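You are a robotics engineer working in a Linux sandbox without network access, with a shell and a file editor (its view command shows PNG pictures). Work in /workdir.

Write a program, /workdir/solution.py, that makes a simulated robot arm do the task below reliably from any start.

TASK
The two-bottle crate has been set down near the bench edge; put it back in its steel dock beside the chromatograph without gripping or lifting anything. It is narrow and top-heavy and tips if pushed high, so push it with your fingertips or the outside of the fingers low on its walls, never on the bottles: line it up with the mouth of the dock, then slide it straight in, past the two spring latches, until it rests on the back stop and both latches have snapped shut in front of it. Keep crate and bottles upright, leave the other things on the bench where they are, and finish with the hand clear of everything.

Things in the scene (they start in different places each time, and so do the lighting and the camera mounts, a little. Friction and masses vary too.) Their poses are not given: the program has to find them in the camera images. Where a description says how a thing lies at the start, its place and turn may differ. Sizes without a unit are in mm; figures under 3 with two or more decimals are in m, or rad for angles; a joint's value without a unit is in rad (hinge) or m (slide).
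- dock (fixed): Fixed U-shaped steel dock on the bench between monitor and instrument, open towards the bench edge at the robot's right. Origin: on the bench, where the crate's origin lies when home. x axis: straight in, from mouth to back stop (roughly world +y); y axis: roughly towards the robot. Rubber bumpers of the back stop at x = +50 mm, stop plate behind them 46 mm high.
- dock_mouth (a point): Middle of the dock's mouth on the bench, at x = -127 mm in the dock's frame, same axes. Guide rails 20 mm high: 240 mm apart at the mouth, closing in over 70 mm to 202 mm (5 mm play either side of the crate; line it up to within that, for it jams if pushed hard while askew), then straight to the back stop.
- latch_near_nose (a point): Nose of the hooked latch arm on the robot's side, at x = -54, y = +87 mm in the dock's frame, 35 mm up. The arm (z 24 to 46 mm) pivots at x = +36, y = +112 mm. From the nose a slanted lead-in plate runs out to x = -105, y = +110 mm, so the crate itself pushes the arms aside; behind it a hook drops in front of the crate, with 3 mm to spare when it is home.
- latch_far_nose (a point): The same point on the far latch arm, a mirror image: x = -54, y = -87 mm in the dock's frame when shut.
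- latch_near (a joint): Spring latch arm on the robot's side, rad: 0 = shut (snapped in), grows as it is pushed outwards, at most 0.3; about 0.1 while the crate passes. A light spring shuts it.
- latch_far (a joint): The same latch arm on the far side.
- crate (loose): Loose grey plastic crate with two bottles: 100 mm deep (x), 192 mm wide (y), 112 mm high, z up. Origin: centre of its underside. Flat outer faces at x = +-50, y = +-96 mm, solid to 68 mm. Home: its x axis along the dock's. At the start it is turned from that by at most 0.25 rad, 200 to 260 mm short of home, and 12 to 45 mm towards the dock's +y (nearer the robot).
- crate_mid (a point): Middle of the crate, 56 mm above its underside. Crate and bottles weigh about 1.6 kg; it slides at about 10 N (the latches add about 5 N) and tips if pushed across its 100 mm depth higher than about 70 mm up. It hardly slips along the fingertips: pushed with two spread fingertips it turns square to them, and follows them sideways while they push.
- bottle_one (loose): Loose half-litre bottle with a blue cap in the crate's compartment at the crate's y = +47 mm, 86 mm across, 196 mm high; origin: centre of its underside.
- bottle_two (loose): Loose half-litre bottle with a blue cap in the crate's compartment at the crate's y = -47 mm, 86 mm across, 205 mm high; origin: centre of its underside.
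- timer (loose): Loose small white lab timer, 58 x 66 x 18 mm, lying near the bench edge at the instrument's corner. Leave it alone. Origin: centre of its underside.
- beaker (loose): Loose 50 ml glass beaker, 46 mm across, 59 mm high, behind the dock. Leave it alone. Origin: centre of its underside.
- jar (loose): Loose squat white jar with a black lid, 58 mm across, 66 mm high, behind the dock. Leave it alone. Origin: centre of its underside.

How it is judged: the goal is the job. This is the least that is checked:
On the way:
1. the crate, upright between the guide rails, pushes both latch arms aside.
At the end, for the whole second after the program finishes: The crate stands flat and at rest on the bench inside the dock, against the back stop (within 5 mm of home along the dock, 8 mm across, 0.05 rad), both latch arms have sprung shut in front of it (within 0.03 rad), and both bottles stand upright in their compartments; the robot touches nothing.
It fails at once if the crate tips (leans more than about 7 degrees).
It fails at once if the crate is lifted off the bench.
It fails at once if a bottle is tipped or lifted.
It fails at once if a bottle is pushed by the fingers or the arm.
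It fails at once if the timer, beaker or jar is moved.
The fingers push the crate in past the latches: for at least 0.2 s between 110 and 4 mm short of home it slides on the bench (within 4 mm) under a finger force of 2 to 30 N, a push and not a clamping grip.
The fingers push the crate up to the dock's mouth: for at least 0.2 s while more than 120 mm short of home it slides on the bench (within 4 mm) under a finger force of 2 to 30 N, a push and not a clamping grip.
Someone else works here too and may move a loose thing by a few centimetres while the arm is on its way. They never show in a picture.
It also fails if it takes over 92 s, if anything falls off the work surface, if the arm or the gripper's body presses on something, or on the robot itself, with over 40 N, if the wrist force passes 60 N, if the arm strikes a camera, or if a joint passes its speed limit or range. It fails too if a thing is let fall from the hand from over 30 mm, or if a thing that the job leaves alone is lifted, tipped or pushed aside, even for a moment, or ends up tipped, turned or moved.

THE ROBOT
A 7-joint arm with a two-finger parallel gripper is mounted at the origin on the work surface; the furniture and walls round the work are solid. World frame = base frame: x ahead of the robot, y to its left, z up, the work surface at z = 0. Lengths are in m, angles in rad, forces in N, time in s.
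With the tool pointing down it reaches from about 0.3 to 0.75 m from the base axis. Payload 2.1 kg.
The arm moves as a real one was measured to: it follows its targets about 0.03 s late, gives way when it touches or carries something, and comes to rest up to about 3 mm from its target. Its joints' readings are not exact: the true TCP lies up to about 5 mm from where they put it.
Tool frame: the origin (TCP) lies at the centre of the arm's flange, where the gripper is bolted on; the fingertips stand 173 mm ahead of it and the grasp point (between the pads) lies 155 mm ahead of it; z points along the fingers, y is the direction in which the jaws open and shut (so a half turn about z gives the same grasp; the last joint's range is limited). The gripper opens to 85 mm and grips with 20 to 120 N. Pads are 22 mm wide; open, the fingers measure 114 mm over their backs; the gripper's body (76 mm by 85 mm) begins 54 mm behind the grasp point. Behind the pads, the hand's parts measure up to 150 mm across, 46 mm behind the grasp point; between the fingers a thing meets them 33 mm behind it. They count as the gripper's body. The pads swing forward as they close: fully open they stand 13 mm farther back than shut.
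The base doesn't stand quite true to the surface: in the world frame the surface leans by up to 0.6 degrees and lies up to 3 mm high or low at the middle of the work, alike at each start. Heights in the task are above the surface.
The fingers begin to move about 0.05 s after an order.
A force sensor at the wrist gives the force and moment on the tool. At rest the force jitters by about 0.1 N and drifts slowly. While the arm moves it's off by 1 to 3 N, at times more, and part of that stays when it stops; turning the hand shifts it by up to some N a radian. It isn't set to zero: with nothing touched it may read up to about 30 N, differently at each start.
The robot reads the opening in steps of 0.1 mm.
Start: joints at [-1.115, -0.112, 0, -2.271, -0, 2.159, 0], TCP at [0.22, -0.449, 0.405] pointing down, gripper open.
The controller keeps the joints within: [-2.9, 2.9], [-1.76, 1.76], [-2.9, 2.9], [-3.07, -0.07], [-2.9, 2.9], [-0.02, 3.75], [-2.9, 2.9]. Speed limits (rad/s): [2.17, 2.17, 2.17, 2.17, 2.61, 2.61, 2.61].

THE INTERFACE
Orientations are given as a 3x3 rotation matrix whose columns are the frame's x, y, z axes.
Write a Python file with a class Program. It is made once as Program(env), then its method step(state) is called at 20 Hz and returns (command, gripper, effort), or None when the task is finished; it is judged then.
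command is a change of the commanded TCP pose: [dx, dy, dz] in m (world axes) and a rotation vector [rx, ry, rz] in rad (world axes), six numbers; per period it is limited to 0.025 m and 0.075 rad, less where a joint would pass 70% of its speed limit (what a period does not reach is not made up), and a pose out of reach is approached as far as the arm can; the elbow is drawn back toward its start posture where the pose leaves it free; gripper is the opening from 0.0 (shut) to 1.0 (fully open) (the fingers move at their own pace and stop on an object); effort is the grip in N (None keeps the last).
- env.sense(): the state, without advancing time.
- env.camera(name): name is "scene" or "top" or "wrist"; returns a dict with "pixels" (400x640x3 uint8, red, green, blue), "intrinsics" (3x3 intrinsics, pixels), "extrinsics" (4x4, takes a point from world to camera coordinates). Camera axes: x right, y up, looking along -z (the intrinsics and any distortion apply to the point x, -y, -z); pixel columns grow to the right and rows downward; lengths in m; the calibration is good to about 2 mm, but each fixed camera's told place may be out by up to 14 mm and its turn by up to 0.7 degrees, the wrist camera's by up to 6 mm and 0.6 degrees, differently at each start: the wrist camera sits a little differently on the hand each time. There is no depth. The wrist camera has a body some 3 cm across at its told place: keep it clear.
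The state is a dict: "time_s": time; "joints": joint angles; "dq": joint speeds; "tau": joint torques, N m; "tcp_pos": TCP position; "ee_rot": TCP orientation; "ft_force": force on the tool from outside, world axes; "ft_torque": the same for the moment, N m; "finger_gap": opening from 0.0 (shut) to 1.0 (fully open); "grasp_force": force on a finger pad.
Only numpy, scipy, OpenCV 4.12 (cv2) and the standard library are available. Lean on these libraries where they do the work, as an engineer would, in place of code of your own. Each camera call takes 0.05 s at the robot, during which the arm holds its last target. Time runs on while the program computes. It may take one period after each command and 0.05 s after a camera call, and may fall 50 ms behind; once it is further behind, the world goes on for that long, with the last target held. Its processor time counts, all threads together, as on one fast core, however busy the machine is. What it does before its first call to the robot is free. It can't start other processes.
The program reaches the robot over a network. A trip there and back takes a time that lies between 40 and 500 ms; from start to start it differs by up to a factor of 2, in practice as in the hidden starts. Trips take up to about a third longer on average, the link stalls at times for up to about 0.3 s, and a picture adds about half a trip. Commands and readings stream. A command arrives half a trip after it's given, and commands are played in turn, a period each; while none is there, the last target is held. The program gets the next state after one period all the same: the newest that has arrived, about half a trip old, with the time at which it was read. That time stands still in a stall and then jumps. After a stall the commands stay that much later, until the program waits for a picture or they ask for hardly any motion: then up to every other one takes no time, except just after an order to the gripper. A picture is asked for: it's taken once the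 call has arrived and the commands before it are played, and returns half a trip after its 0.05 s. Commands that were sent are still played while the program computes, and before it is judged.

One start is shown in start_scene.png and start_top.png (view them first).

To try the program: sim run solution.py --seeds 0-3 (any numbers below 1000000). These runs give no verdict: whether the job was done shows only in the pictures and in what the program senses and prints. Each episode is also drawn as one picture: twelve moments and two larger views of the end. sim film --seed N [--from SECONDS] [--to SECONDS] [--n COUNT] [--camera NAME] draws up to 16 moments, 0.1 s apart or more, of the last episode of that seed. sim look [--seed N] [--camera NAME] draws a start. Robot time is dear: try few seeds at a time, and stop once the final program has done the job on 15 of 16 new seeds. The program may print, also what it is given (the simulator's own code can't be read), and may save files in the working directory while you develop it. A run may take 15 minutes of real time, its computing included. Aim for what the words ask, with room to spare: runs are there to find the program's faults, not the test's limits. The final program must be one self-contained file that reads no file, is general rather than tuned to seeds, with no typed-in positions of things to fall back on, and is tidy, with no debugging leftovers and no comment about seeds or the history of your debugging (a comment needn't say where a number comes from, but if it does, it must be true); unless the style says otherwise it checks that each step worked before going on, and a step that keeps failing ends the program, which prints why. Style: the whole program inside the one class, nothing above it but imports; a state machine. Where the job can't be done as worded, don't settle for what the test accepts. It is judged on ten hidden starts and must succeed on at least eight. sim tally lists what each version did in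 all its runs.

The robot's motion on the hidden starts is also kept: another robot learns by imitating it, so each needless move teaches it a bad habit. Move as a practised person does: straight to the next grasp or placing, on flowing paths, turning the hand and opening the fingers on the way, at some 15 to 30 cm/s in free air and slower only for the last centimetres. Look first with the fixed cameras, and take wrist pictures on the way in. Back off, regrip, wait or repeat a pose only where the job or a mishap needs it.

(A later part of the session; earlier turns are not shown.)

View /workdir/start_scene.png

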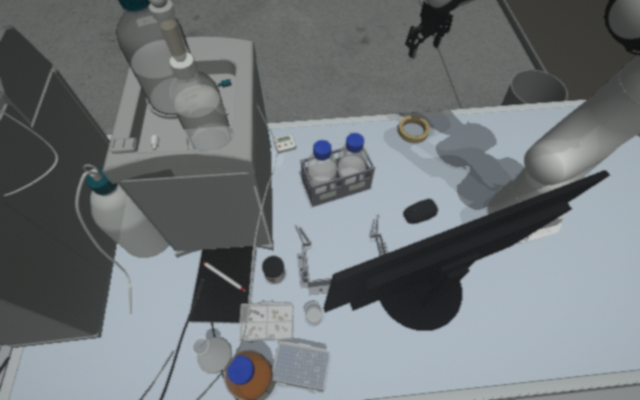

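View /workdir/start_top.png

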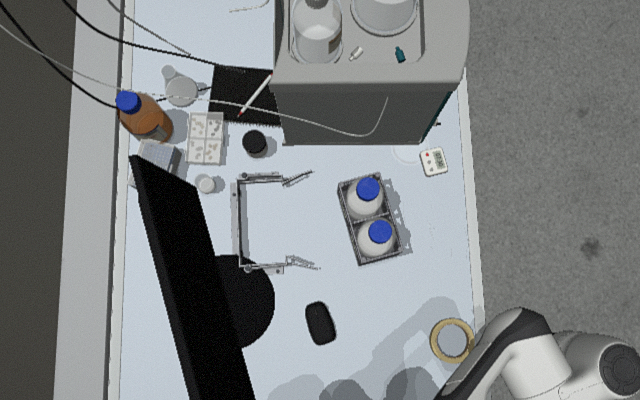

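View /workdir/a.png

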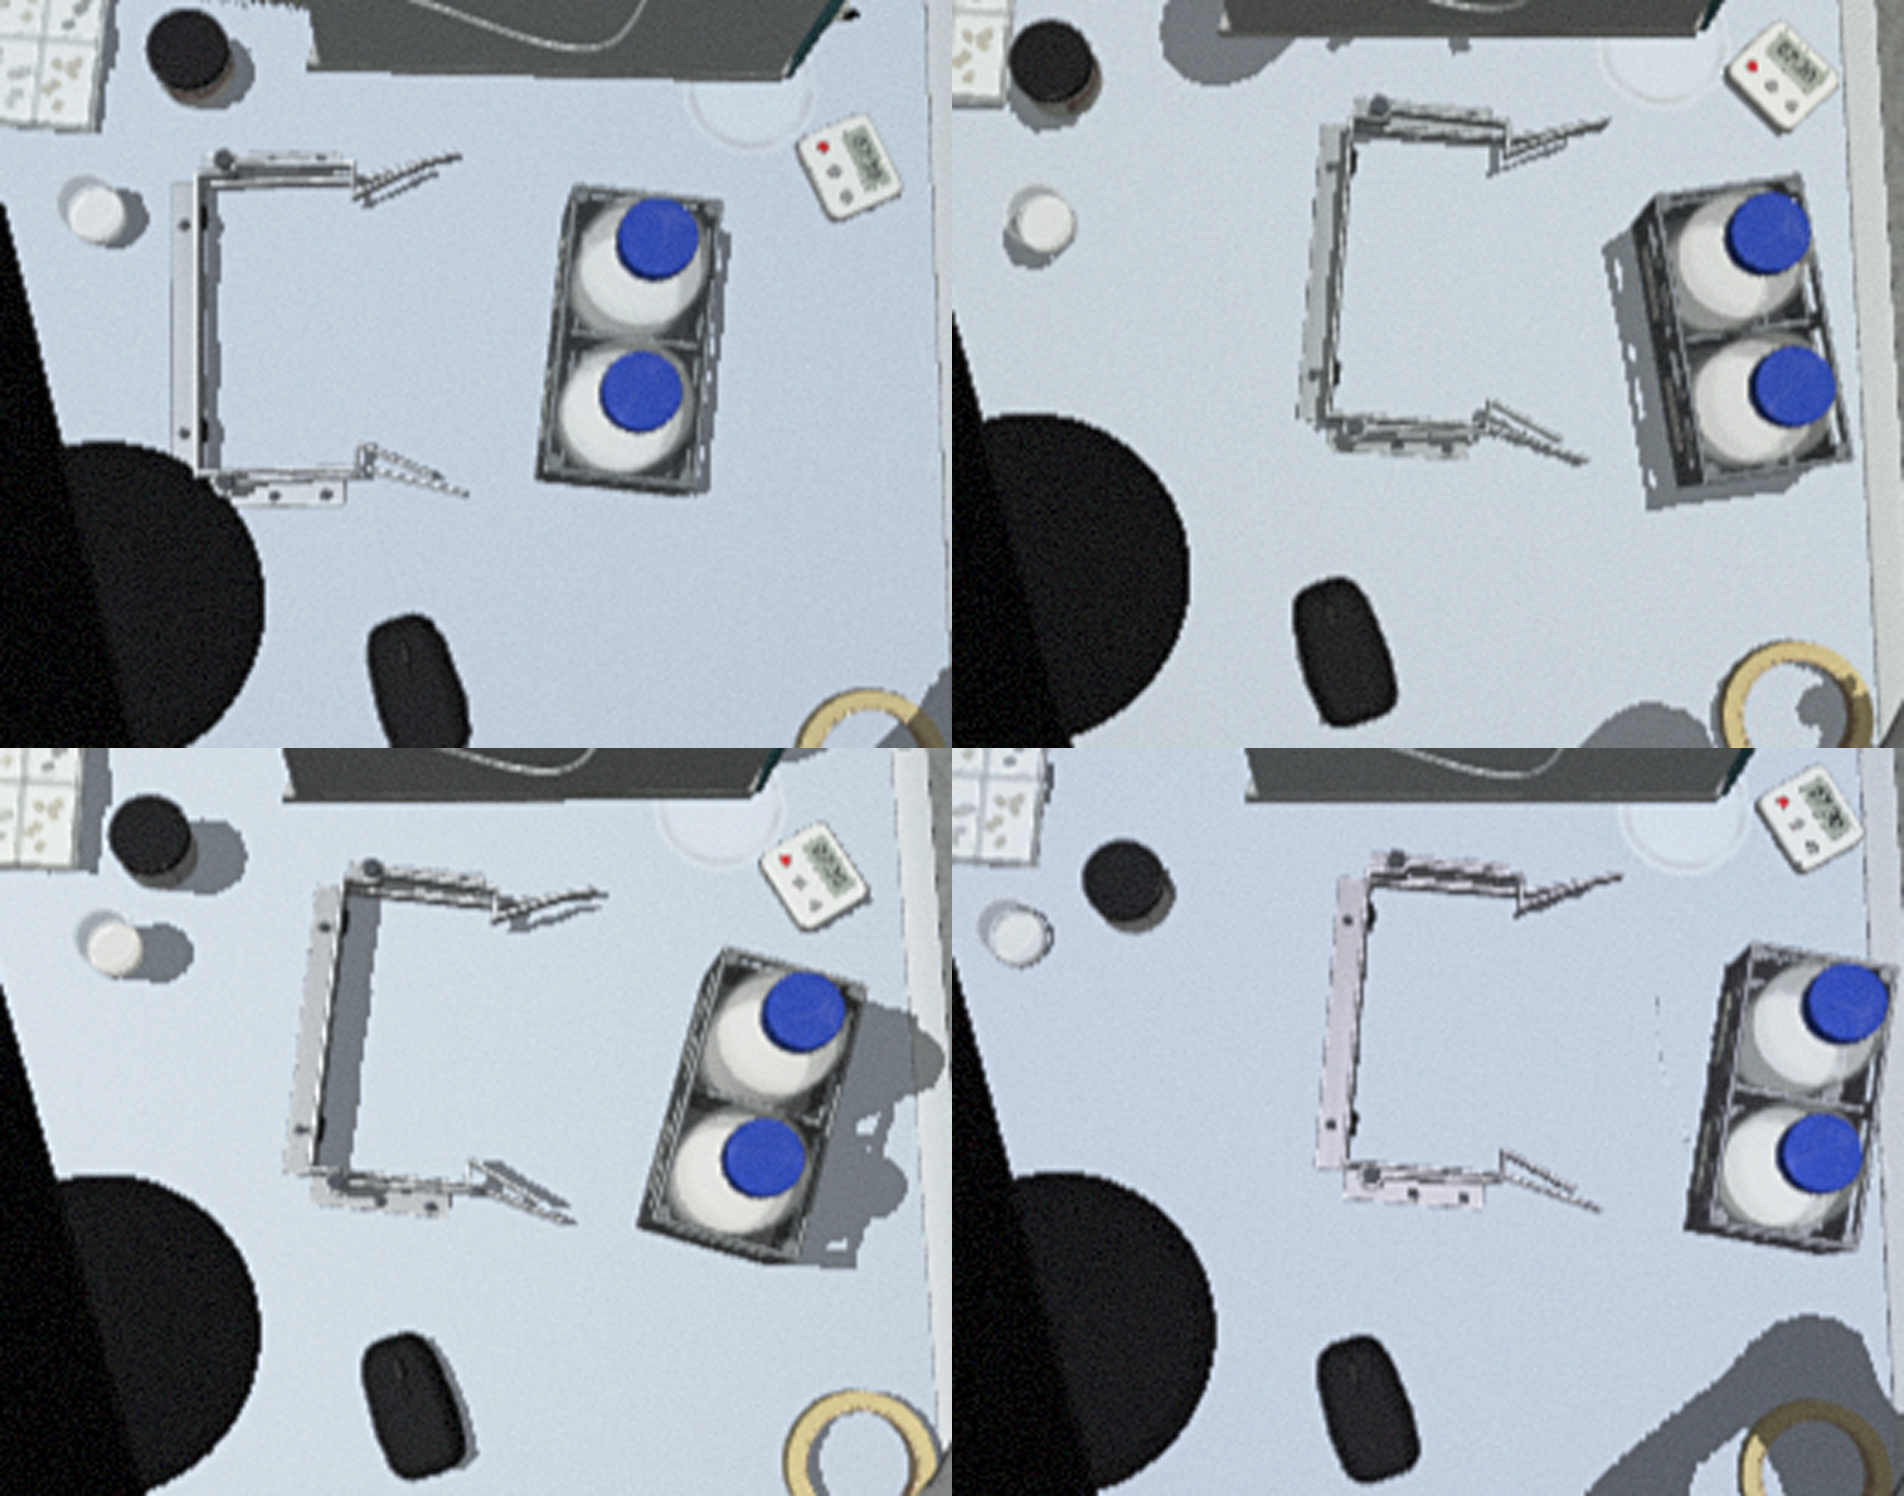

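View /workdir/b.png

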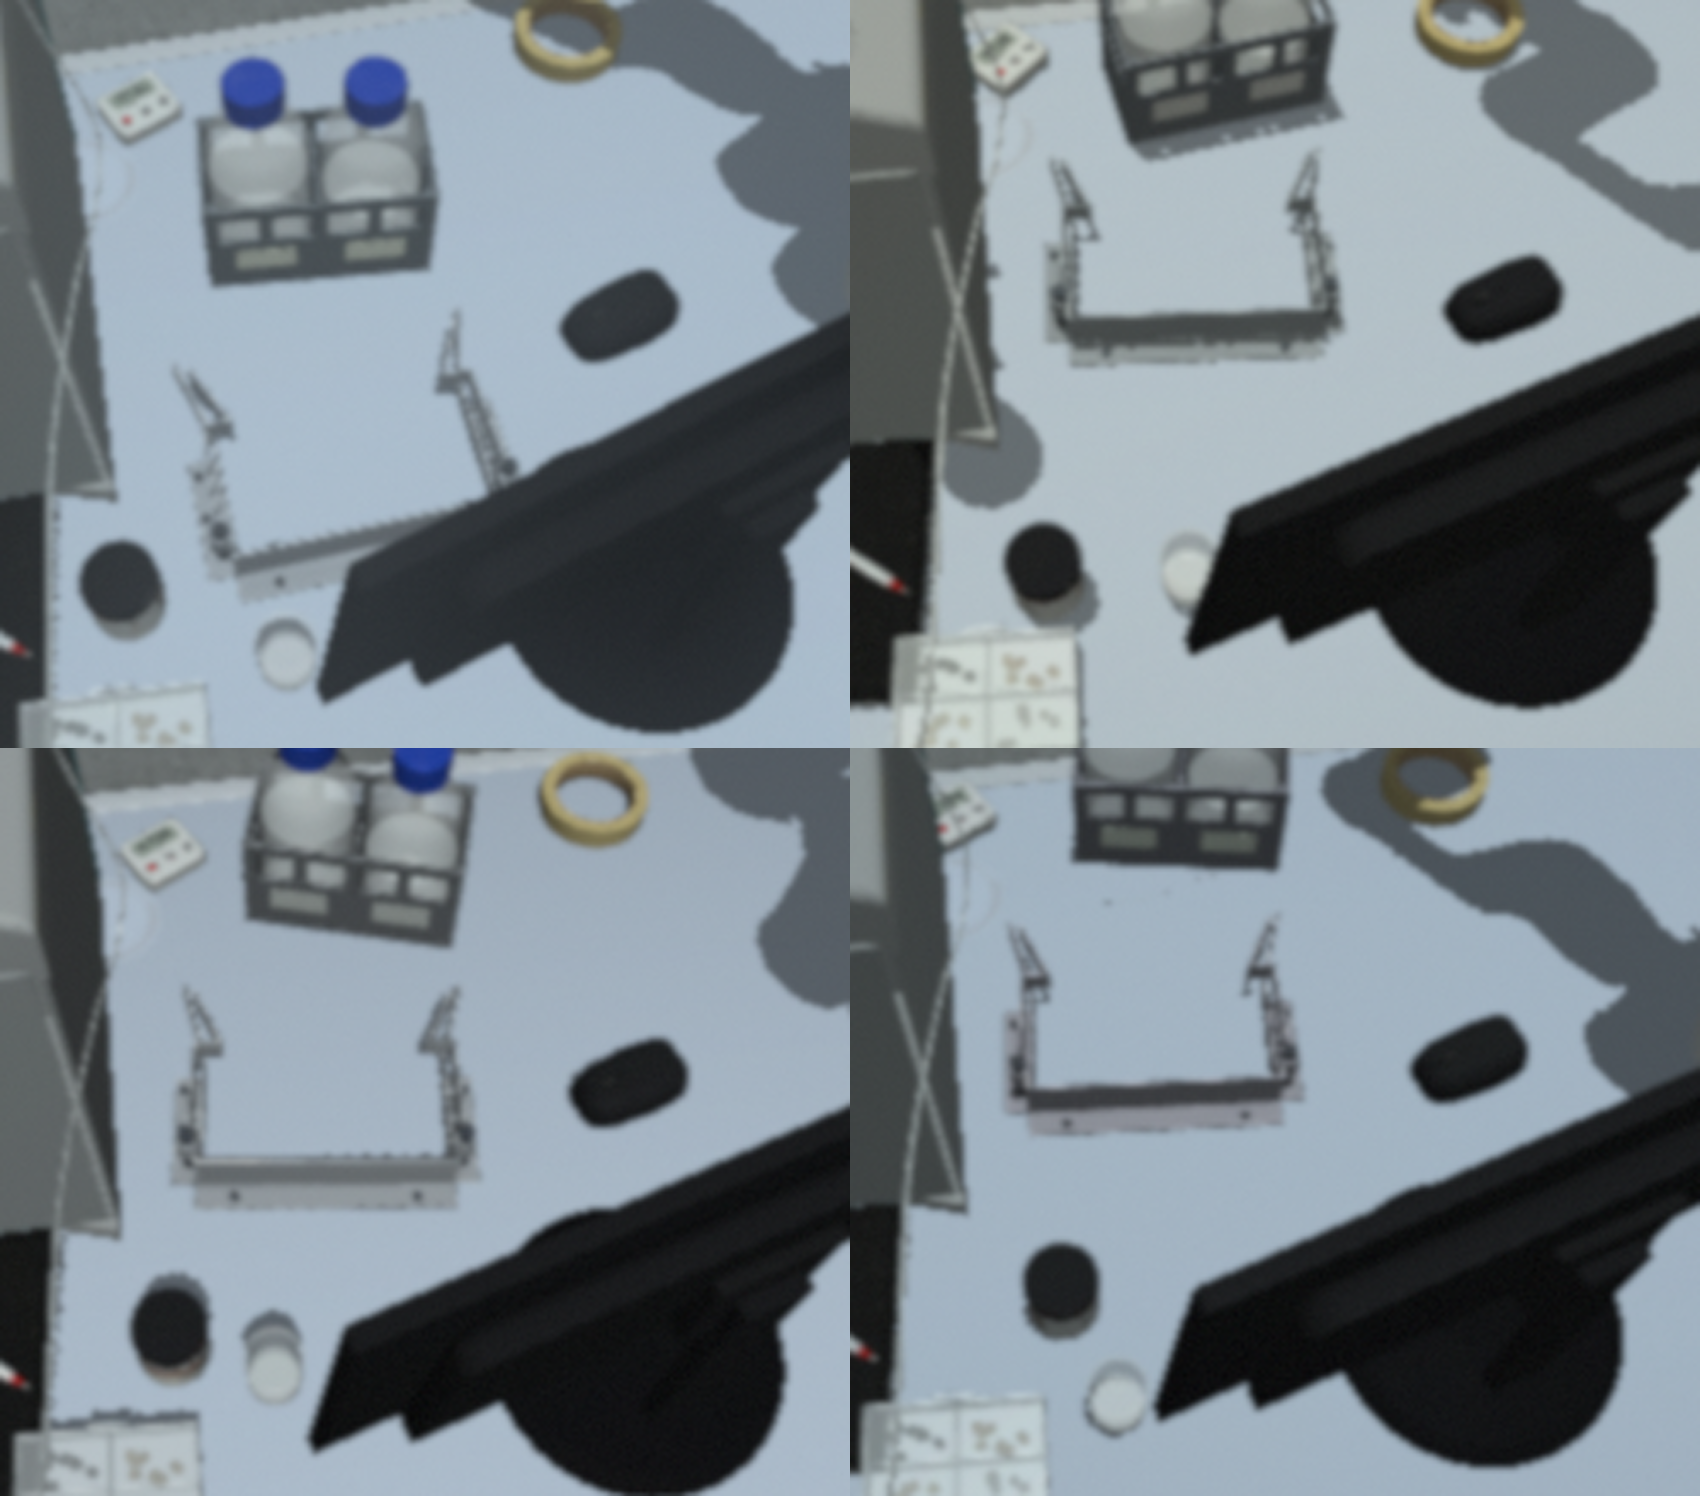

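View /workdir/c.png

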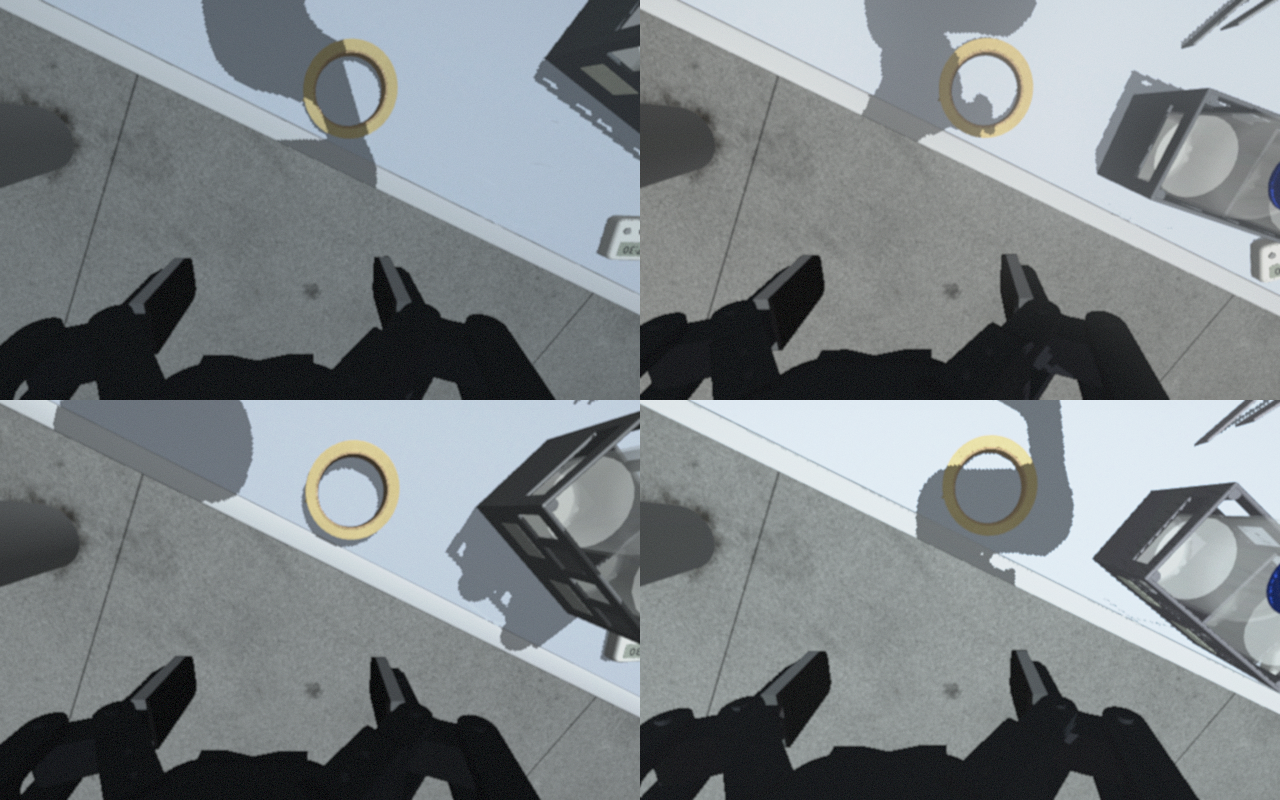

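```bash
cd /workdir; cat > v2.py <<'E'
import pickle,cv2,numpy as np
ids=[42141,40555,36406,55646]
P=[pickle.load(open(f'd/p_{i}.pkl','rb')) for i in ids]
def back(c,uv,z):
    T=np.linalg.inv(c['extrinsics']);K=c['intrinsics']
    d=T[:3,:3]@np.array([(uv[0]-K[0,2])/K[0,0],-(uv[1]-K[1,2])/K[1,1],-1]);o=T[:3,3]
    return o+d*(z-o[2])/d[2]
piv=[((224,160),(233,483)),((1379-952,105),(1353-952,433)),((372,868-748),(337,1182-748)),((1395-952,859-748),(1372-952,1176-748))]
caps=[((657,238),(641,390)),((1768-952,232),(1794-952,386)),((803,1011-748),(764,1157-748)),((1845-952,1003-748),(1820-952,1153-748))]
f=lambda p:((p[0]+.5)/3.4-.5+200,(p[1]+.5)/3.4-.5+120)
ims=[]
for p,pv,cp in zip(P,piv,caps):
    a,b=[back(p['top'],f(q),.05) for q in pv]; y=(b-a)/np.linalg.norm(b-a); x=np.array([y[1],-y[0],0]); o=(a+b)/2-.036*x
    c,d=back(p['top'],f(cp[0]),.2),back(p['top'],f(cp[1]),.192); m=(c+d)/2-o
    print(o.round(3),np.arctan2(x[1],x[0]).round(3),np.linalg.norm(b-a).round(4),'crate',(m@x).round(3),(m@y).round(3),np.arctan2(-(d-c)@x,(d-c)@y).round(3),np.linalg.norm((d-c)[:2]))
    I=p['top']['pixels'][120:340,200:480].astype(float); bg=np.median(I.reshape(-1,3),0)
    s=I[...,0]/bg[0]-I[...,2]/bg[2]
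    ims.append(cv2.resize(np.clip(100+s*1200,0,255).astype(np.uint8),None,fx=3,fy=3,interpolation=cv2.INTER_CUBIC))
cv2.imwrite('a.png',np.vstack([np.hstack(ims[:2]),np.hstack(ims[2:])]))
E
python3 v2.py
```

View /workdir/a.png

```text
[0.531 0.065 0.05 ] 1.613 0.2257 crate -0.238 0.029 -0.159 0.09391176357660275
[ 0.518 -0.07   0.05 ] 1.475 0.2282 crate -0.221 0.027 0.233 0.0944225643702221
[ 0.544 -0.03   0.05 ] 1.438 0.2266 crate -0.247 0.034 -0.173 0.09473487640169873
[ 0.54  -0.094  0.05 ] 1.488 0.2261 crate -0.249 0.041 -0.109 0.09468904287601859
```

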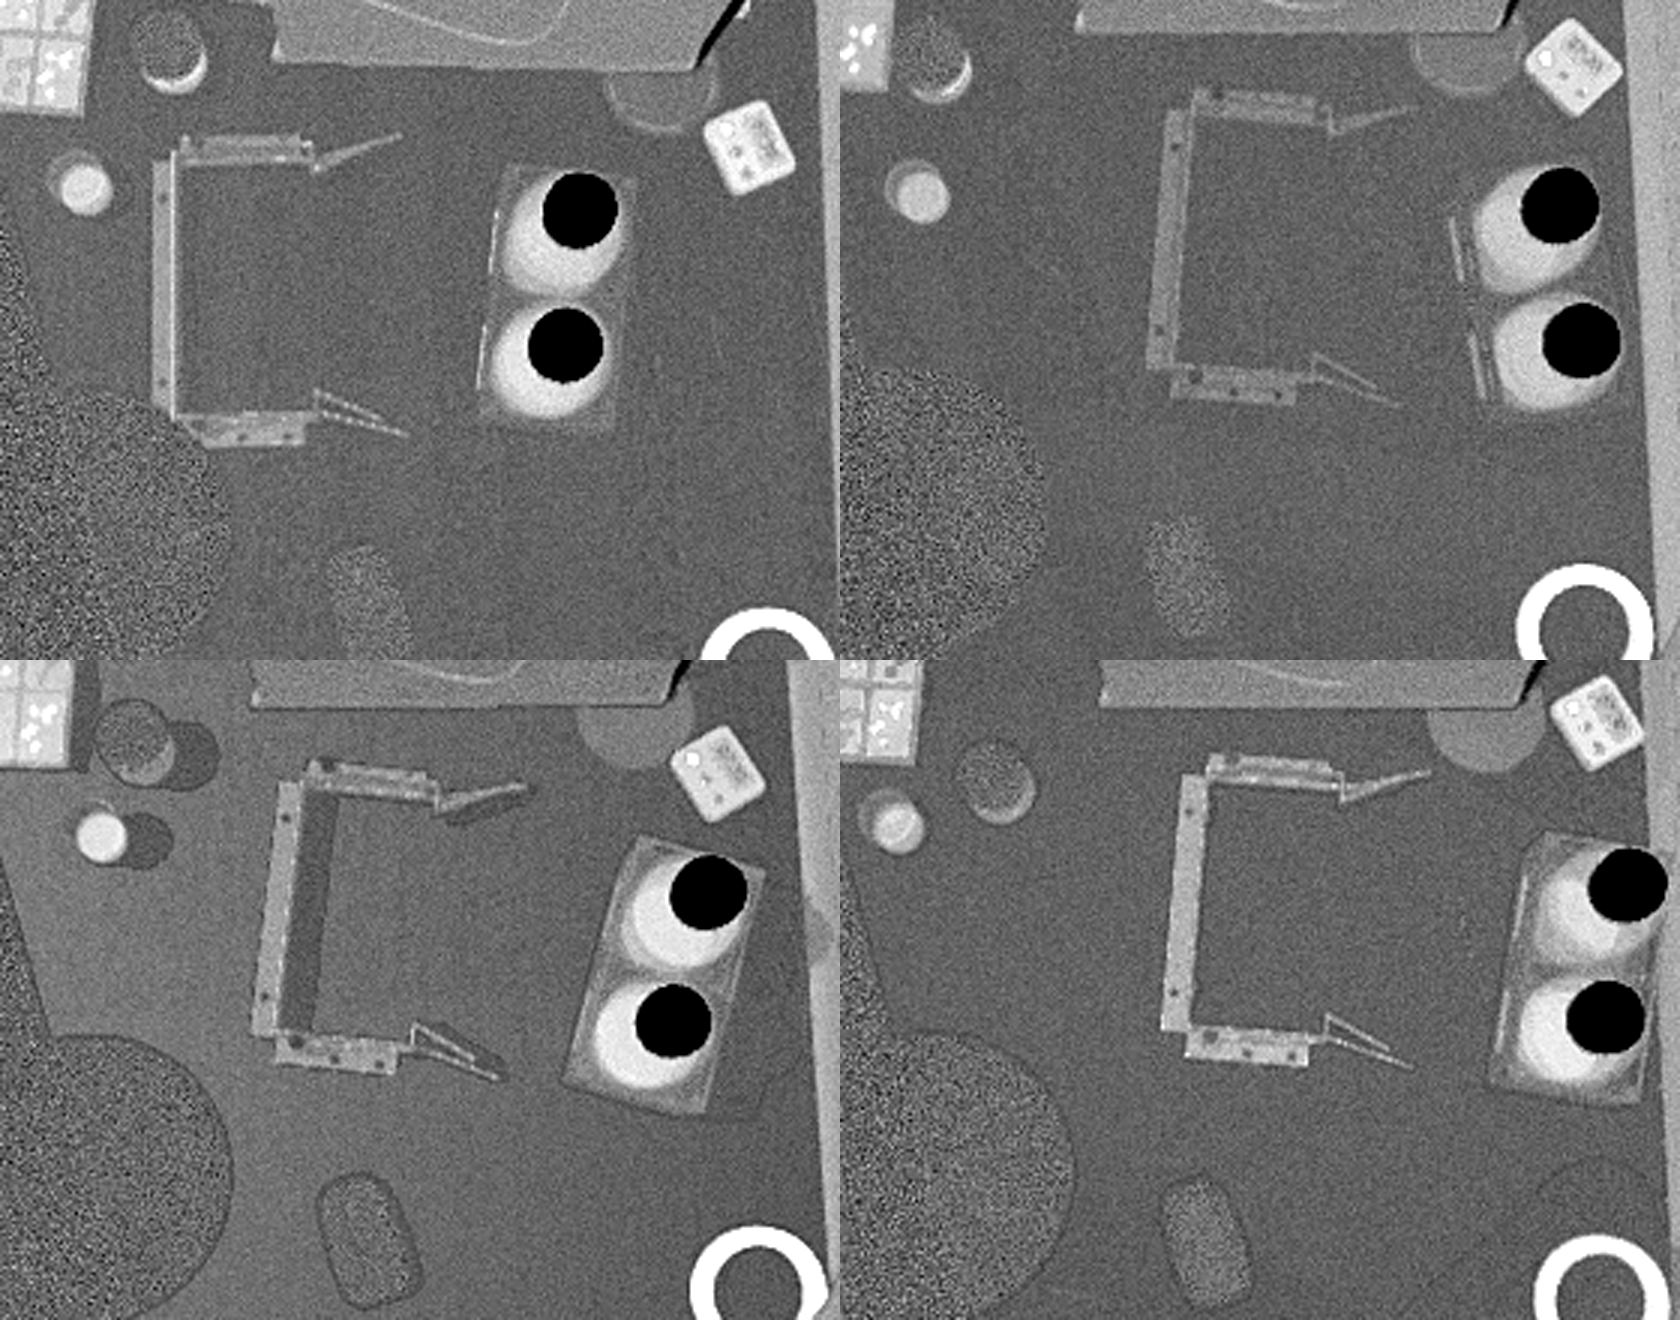

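```bash
cd /workdir; cat > probe2.py <<'E'
import numpy as np, pickle
from scipy.spatial.transform import Rotation as Ro
def ori(h,t):
    f=np.array([np.cos(h),np.sin(h),0]);z=f*np.sin(t)-np.array([0,0,1])*np.cos(t);y=np.array([-f[1],f[0],0]);return np.c_[np.cross(y,z),y,z]
class Program:
    def __init__(s, env):
        s.env=env; s.g=None
    def run(s):
        st=s.env.sense(); p=st['tcp_pos'].copy(); R=st['ee_rot'].copy(); out=[]
        h=1.488
        W=[((0.52,-0.15,0.41),h,0.15),((0.53,-0.15,0.27),h,0.25),((0.50,-0.17,0.26),h,0.6),((0.50,-0.2,0.42),h,0.2),((0.44,-0.42,0.42),h,0.45),((0.45,-0.52,0.36),h-.1,0.7),((0.46,-0.54,0.25),h-.1,0.7),((0.46,-0.54,0.17),h-.1,0.7)]
        for q,hh,t in W:
            q=np.array(q);Rn=ori(hh,t);rv=Ro.from_matrix(Rn@R.T).as_rotvec();n=int(max(np.linalg.norm(q-p)/.009,np.linalg.norm(rv)/.03,8))
            u=np.diff((1-np.cos(np.linspace(0,np.pi,n+1)))/2)
            for a in u: st=yield np.r_[(q-p)*a,rv*a],1.,None
            for _ in range(6): st=yield np.zeros(6),1.,None
            p,R=q,Rn
            out.append({'state':st,**{n:s.env.camera(n) for n in('wrist','top')}})
            print((st['tcp_pos']-p).round(4),Ro.from_matrix(st['ee_rot']@R.T).as_rotvec().round(4),st['joints'].round(2),st['ft_force'].round(1))
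        pickle.dump(out,open('/workdir/d/close.pkl','wb'))
    def step(s, st):
        try:
            if s.g is None: s.g=s.run(); return next(s.g)
            return s.g.send(st)
        except StopIteration: return None
E
sim run probe2.py --seeds 3; python3 -c "
import pickle,cv2,numpy as np
o=pickle.load(open('d/close.pkl','rb'))
im=[x['wrist']['pixels'] for x in o]+[o[-1]['top']['pixels']]
cv2.imwrite('a.png',np.vstack([np.hstack(im[i:i+3]) for i in (0,3,6)])[:,:,::-1])
cv2.imwrite('b.png',cv2.resize(np.vstack(im[1:3]),None,fx=2.5,fy=2.5,interpolation=cv2.INTER_CUBIC)[:,:,::-1])
"
```

View /workdir/a.png

View /workdir/b.png

```text
seed 3: ran (14.87 s)
  peaks (forces smoothed over 0.04 s; joint_speed as a share of its limit): {'wrist_N': 5.88, 'joint_speed': 0.55}
  printed:
    [-0.0004 -0.0008 -0.0003] [-0.0014 -0.0012 -0.0022] [-0.6   0.01  0.3  -2.11  0.16  2.08  1.28] [ 2.4 -0.4 -0.4]
    [ 0.0005 -0.0007 -0.0005] [-0.0036 -0.0012 -0.0022] [-0.51  0.25  0.23 -2.18  0.26  2.37  1.17] [ 2.5 -0.1  1.3]
    [ 0.0004 -0.0002 -0.0001] [-0.0002  0.0017  0.0011] [-0.62  0.25  0.24 -2.19  0.62  2.14  0.86] [2.7 0.3 0.2]
    [-0.0003 -0.0003 -0.0001] [ 0.0016  0.0011 -0.0008] [-0.55  0.    0.14 -2.08  0.21  2.01  1.15] [ 2.4 -0.4 -0.2]
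    [ 0.0009  0.     -0.0005] [-0.0011  0.0006  0.0003] [-0.78  0.29 -0.04 -1.67  0.34  1.64  0.76] [3.3 0.5 0. ]
    [ 0.0011 -0.0006  0.0001] [-0.0009  0.0001 -0.0006] [-0.97  0.69  0.04 -1.2   0.47  1.4   0.79] [1.8 0.1 1.2]
    [ 0.0007 -0.0006 -0.0021] [-0.0024 -0.0012 -0.0024] [-1.01  0.89  0.11 -1.14  0.42  1.54  0.75] [ 2.7 -0.4 -0.6]
    [ 0.0011 -0.0012  0.0034] [-0.0061 -0.0014 -0.0025] [-1.02  1.    0.15 -1.14  0.38  1.64  0.72] [ 2.9 -0.8  2.8]
seed 3 drawn, picture: /workdir/pics/film_5_3.png
1 run
```

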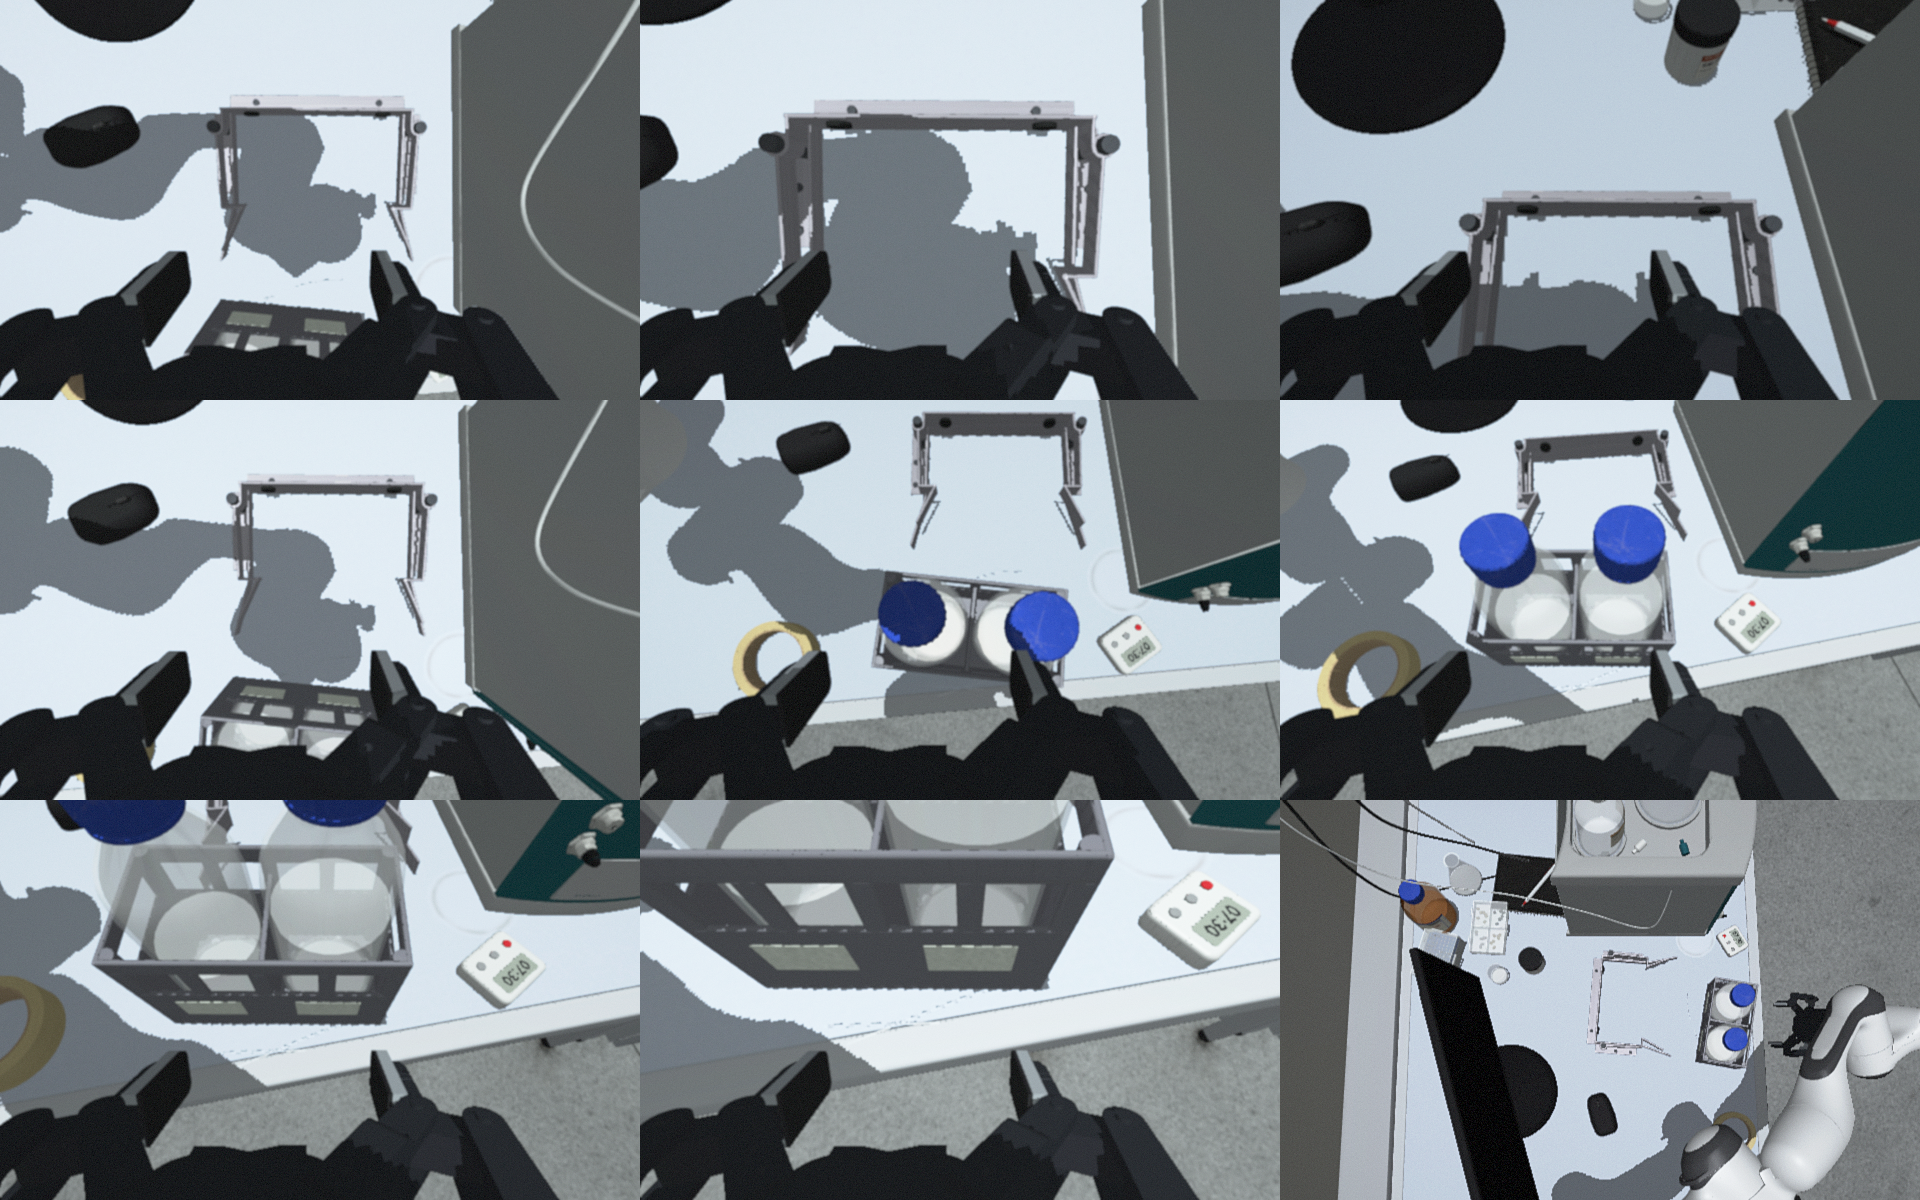

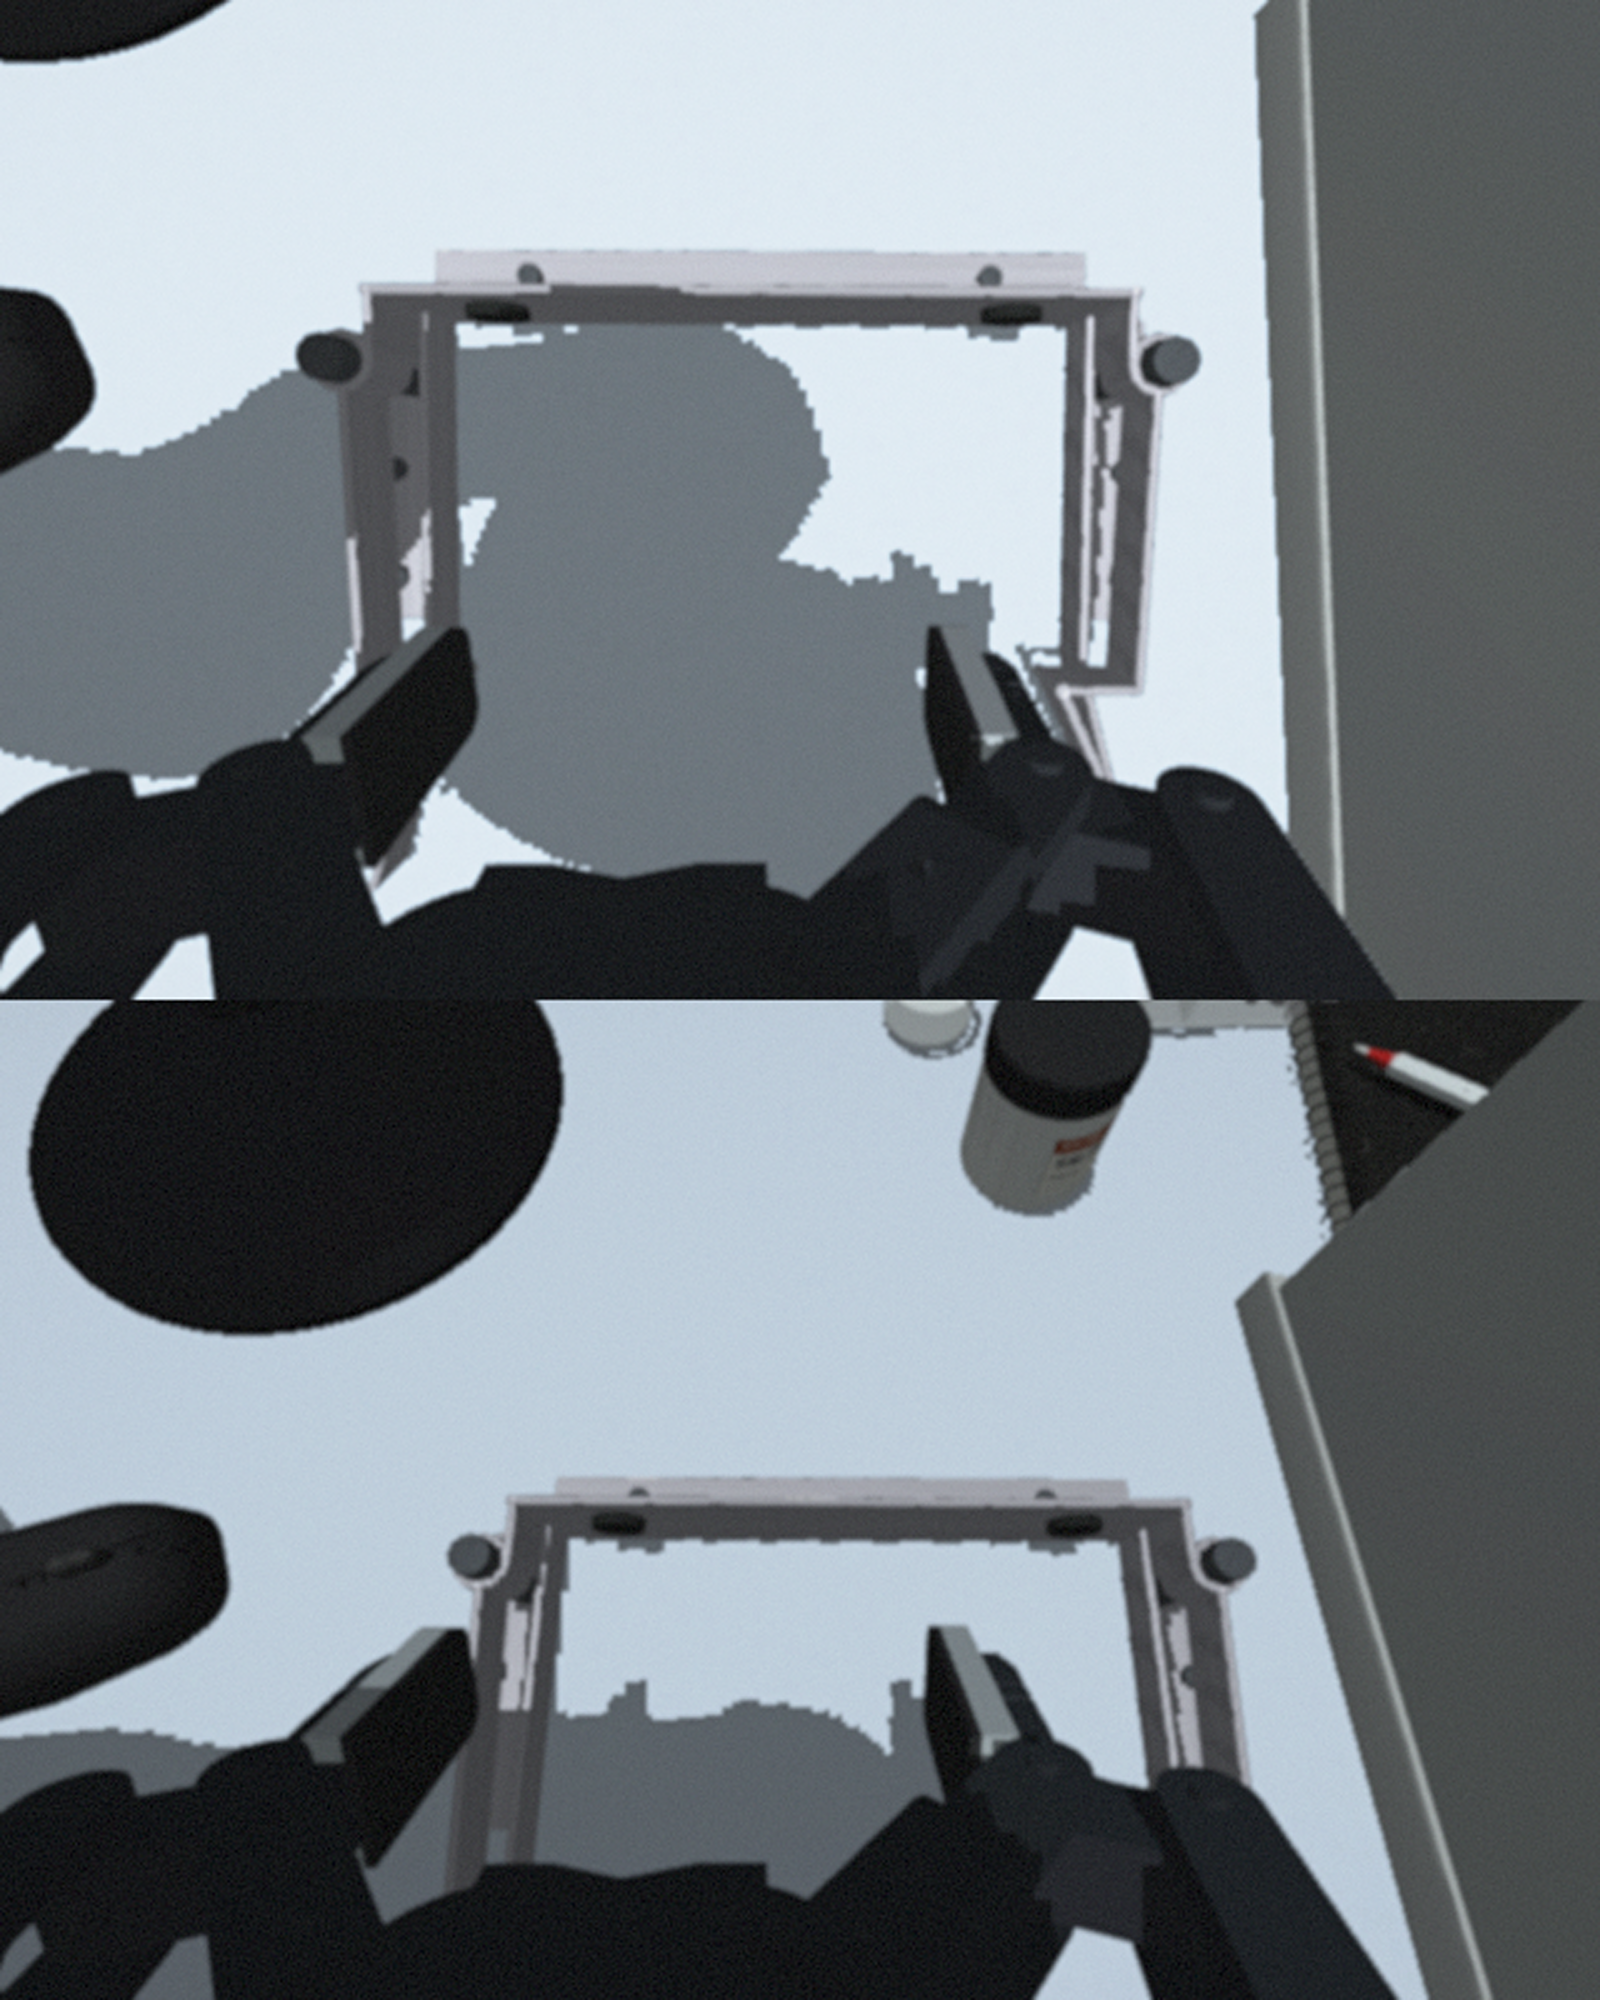

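```bash
cd /workdir; cat > m.py <<'E'
import pickle,cv2,numpy as np
from scipy.optimize import least_squares
o=pickle.load(open('d/close.pkl','rb'))
def ray(c,uv):
    T=np.linalg.inv(c['extrinsics']);K=c['intrinsics']
    d=T[:3,:3]@np.array([(uv[0]-K[0,2])/K[0,0],-(uv[1]-K[1,2])/K[1,1],-1]);return T[:3,3],d/np.linalg.norm(d)
f=lambda p,k:((p[0]+.5)/2.5-.5,(p[1]-1000*k+.5)/2.5-.5)
def bz(k,p,z):
    a,d=ray(o[1+k]['wrist'],f(p,k));return a+d*(z-a[2])/d[2]
for dz in (0,-.002,-.004,.002):
  a,b=bz(0,(456,325),dz),bz(0,(1066,328),dz);print(dz,np.linalg.norm(a-b),np.linalg.norm(bz(0,(320,354),.052+dz)-bz(0,(1177,359),.052+dz)),np.linalg.norm(bz(1,(470,1556),.052+dz)-bz(1,(1232,1560),.052+dz)))
dz=0
a,b=bz(0,(320,354),.052),bz(0,(1177,359),.052);y=(a-b)/np.linalg.norm(a-b);x=np.array([y[1],-y[0],0]);O=(a+b)/2-.036*x;print(O,np.arctan2(x[1],x[0]))
for n,p,z in [('inner',(456,325),0),('inner',(1066,328),0),('flange',(436,251),.002),('flange',(1086,254),.002),('plate back',(360,284),.046),('plate back',(1143,289),.046),('plate front',(800,295),.046),('screw',(530,273),.004),('screw',(990,276),.004),('arm',(1160,400),.046),('arm end',(1142,693),.046),('nose',(1058,690),.046),('sflange',(1100,620),.002),('sscrew',(398,467),.004),('sscrew',(402,576),.004),('rail top',(1087,500),.02),('bumper',(497,311),.025)]:
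    q=bz(0,p,z)-O;print(n,round(q@x*1e3,1),round(q@y*1e3,1))
E
python3 m.py; time sim look --seed 10 --camera top; ls pics
```

```text
0 0.20897025034187275 0.2349718144107589 0.23228612661709164
-0.002 0.21058586053884165 0.23724549007434756 0.23436511333247065
-0.004 0.21220147073581064 0.23951916573793622 0.23644410004784966
0.002 0.20735464014490382 0.2326981387471701 0.2302071399017127
[ 0.54087258 -0.08008176  0.052     ] 1.481438751474135
inner 53.4 104.2
inner 53.6 -104.8
flange 77.9 109.7
flange 78.1 -110.4
plate back 56.5 109.7
plate back 56.3 -110.4
plate front 54.1 -14.0
screw 70.2 77.2
screw 70.1 -77.5
arm 25.3 -115.9
arm end -58.5 -112.9
nose -57.8 -88.8
sflange -46.7 -117.9
sscrew 4.7 122.7
sscrew -32.6 121.9
rail top -4.4 -105.7
bumper 53.3 79.8
picture: /workdir/pics/look_1.png
film_5_3.png
look_1.png

real	0m9.573s
user	0m0.086s
sys	0m0.031s
```

```bash
cd /workdir; sed -i 's/^dz=0$/dz=.0085/; s/bz(0,(320,354),.052),bz(0,(1177,359),.052);y/bz(0,(320,354),.053+dz),bz(0,(1177,359),.053+dz);print(np.linalg.norm(a-b));y/; s/q=bz(0,p,z)-O/q=bz(0,p,z+dz)-O/' m.py; python3 m.py
cat > v3.py <<'E'
import pickle,cv2,numpy as np
ids=[42141,40555,36406,55646]
P=[pickle.load(open(f'd/p_{i}.pkl','rb')) for i in ids]
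cs=[(387,220),(430,218),(424,230),(448,230)]
cv2.imwrite('a.png',np.hstack([cv2.resize(p['top']['pixels'][c[1]-55:c[1]+55,c[0]-38:c[0]+38],None,fx=6.5,fy=6.5,interpolation=cv2.INTER_CUBIC) for p,c in zip(P,cs)])[:,:,::-1])
E
python3 v3.py; python3 -c "
import cv2;print(cv2.imread('/workdir/pics/look_1.png').shape)"
```

View /workdir/a.png

```text
0 0.20897025034187275 0.2349718144107589 0.23228612661709164
-0.002 0.21058586053884165 0.23724549007434756 0.23436511333247065
-0.004 0.21220147073581064 0.23951916573793622 0.23644410004784966
0.002 0.20735464014490382 0.2326981387471701 0.2302071399017127
0.2241718550087125
[ 0.5414737 -0.0814692  0.0615   ] 1.481438751474135
inner 53.2 100.9
inner 53.4 -101.2
flange 76.8 106.2
flange 77.1 -106.5
plate back 55.8 105.4
plate back 55.7 -105.9
plate front 53.5 -13.4
screw 69.4 74.8
screw 69.3 -74.8
arm 25.9 -111.2
arm end -54.6 -108.3
nose -53.9 -85.2
sflange -43.6 -113.8
sscrew 6.1 118.8
sscrew -29.9 118.1
rail top -2.6 -101.8
bumper 53.0 77.1
(400, 640, 3)
```

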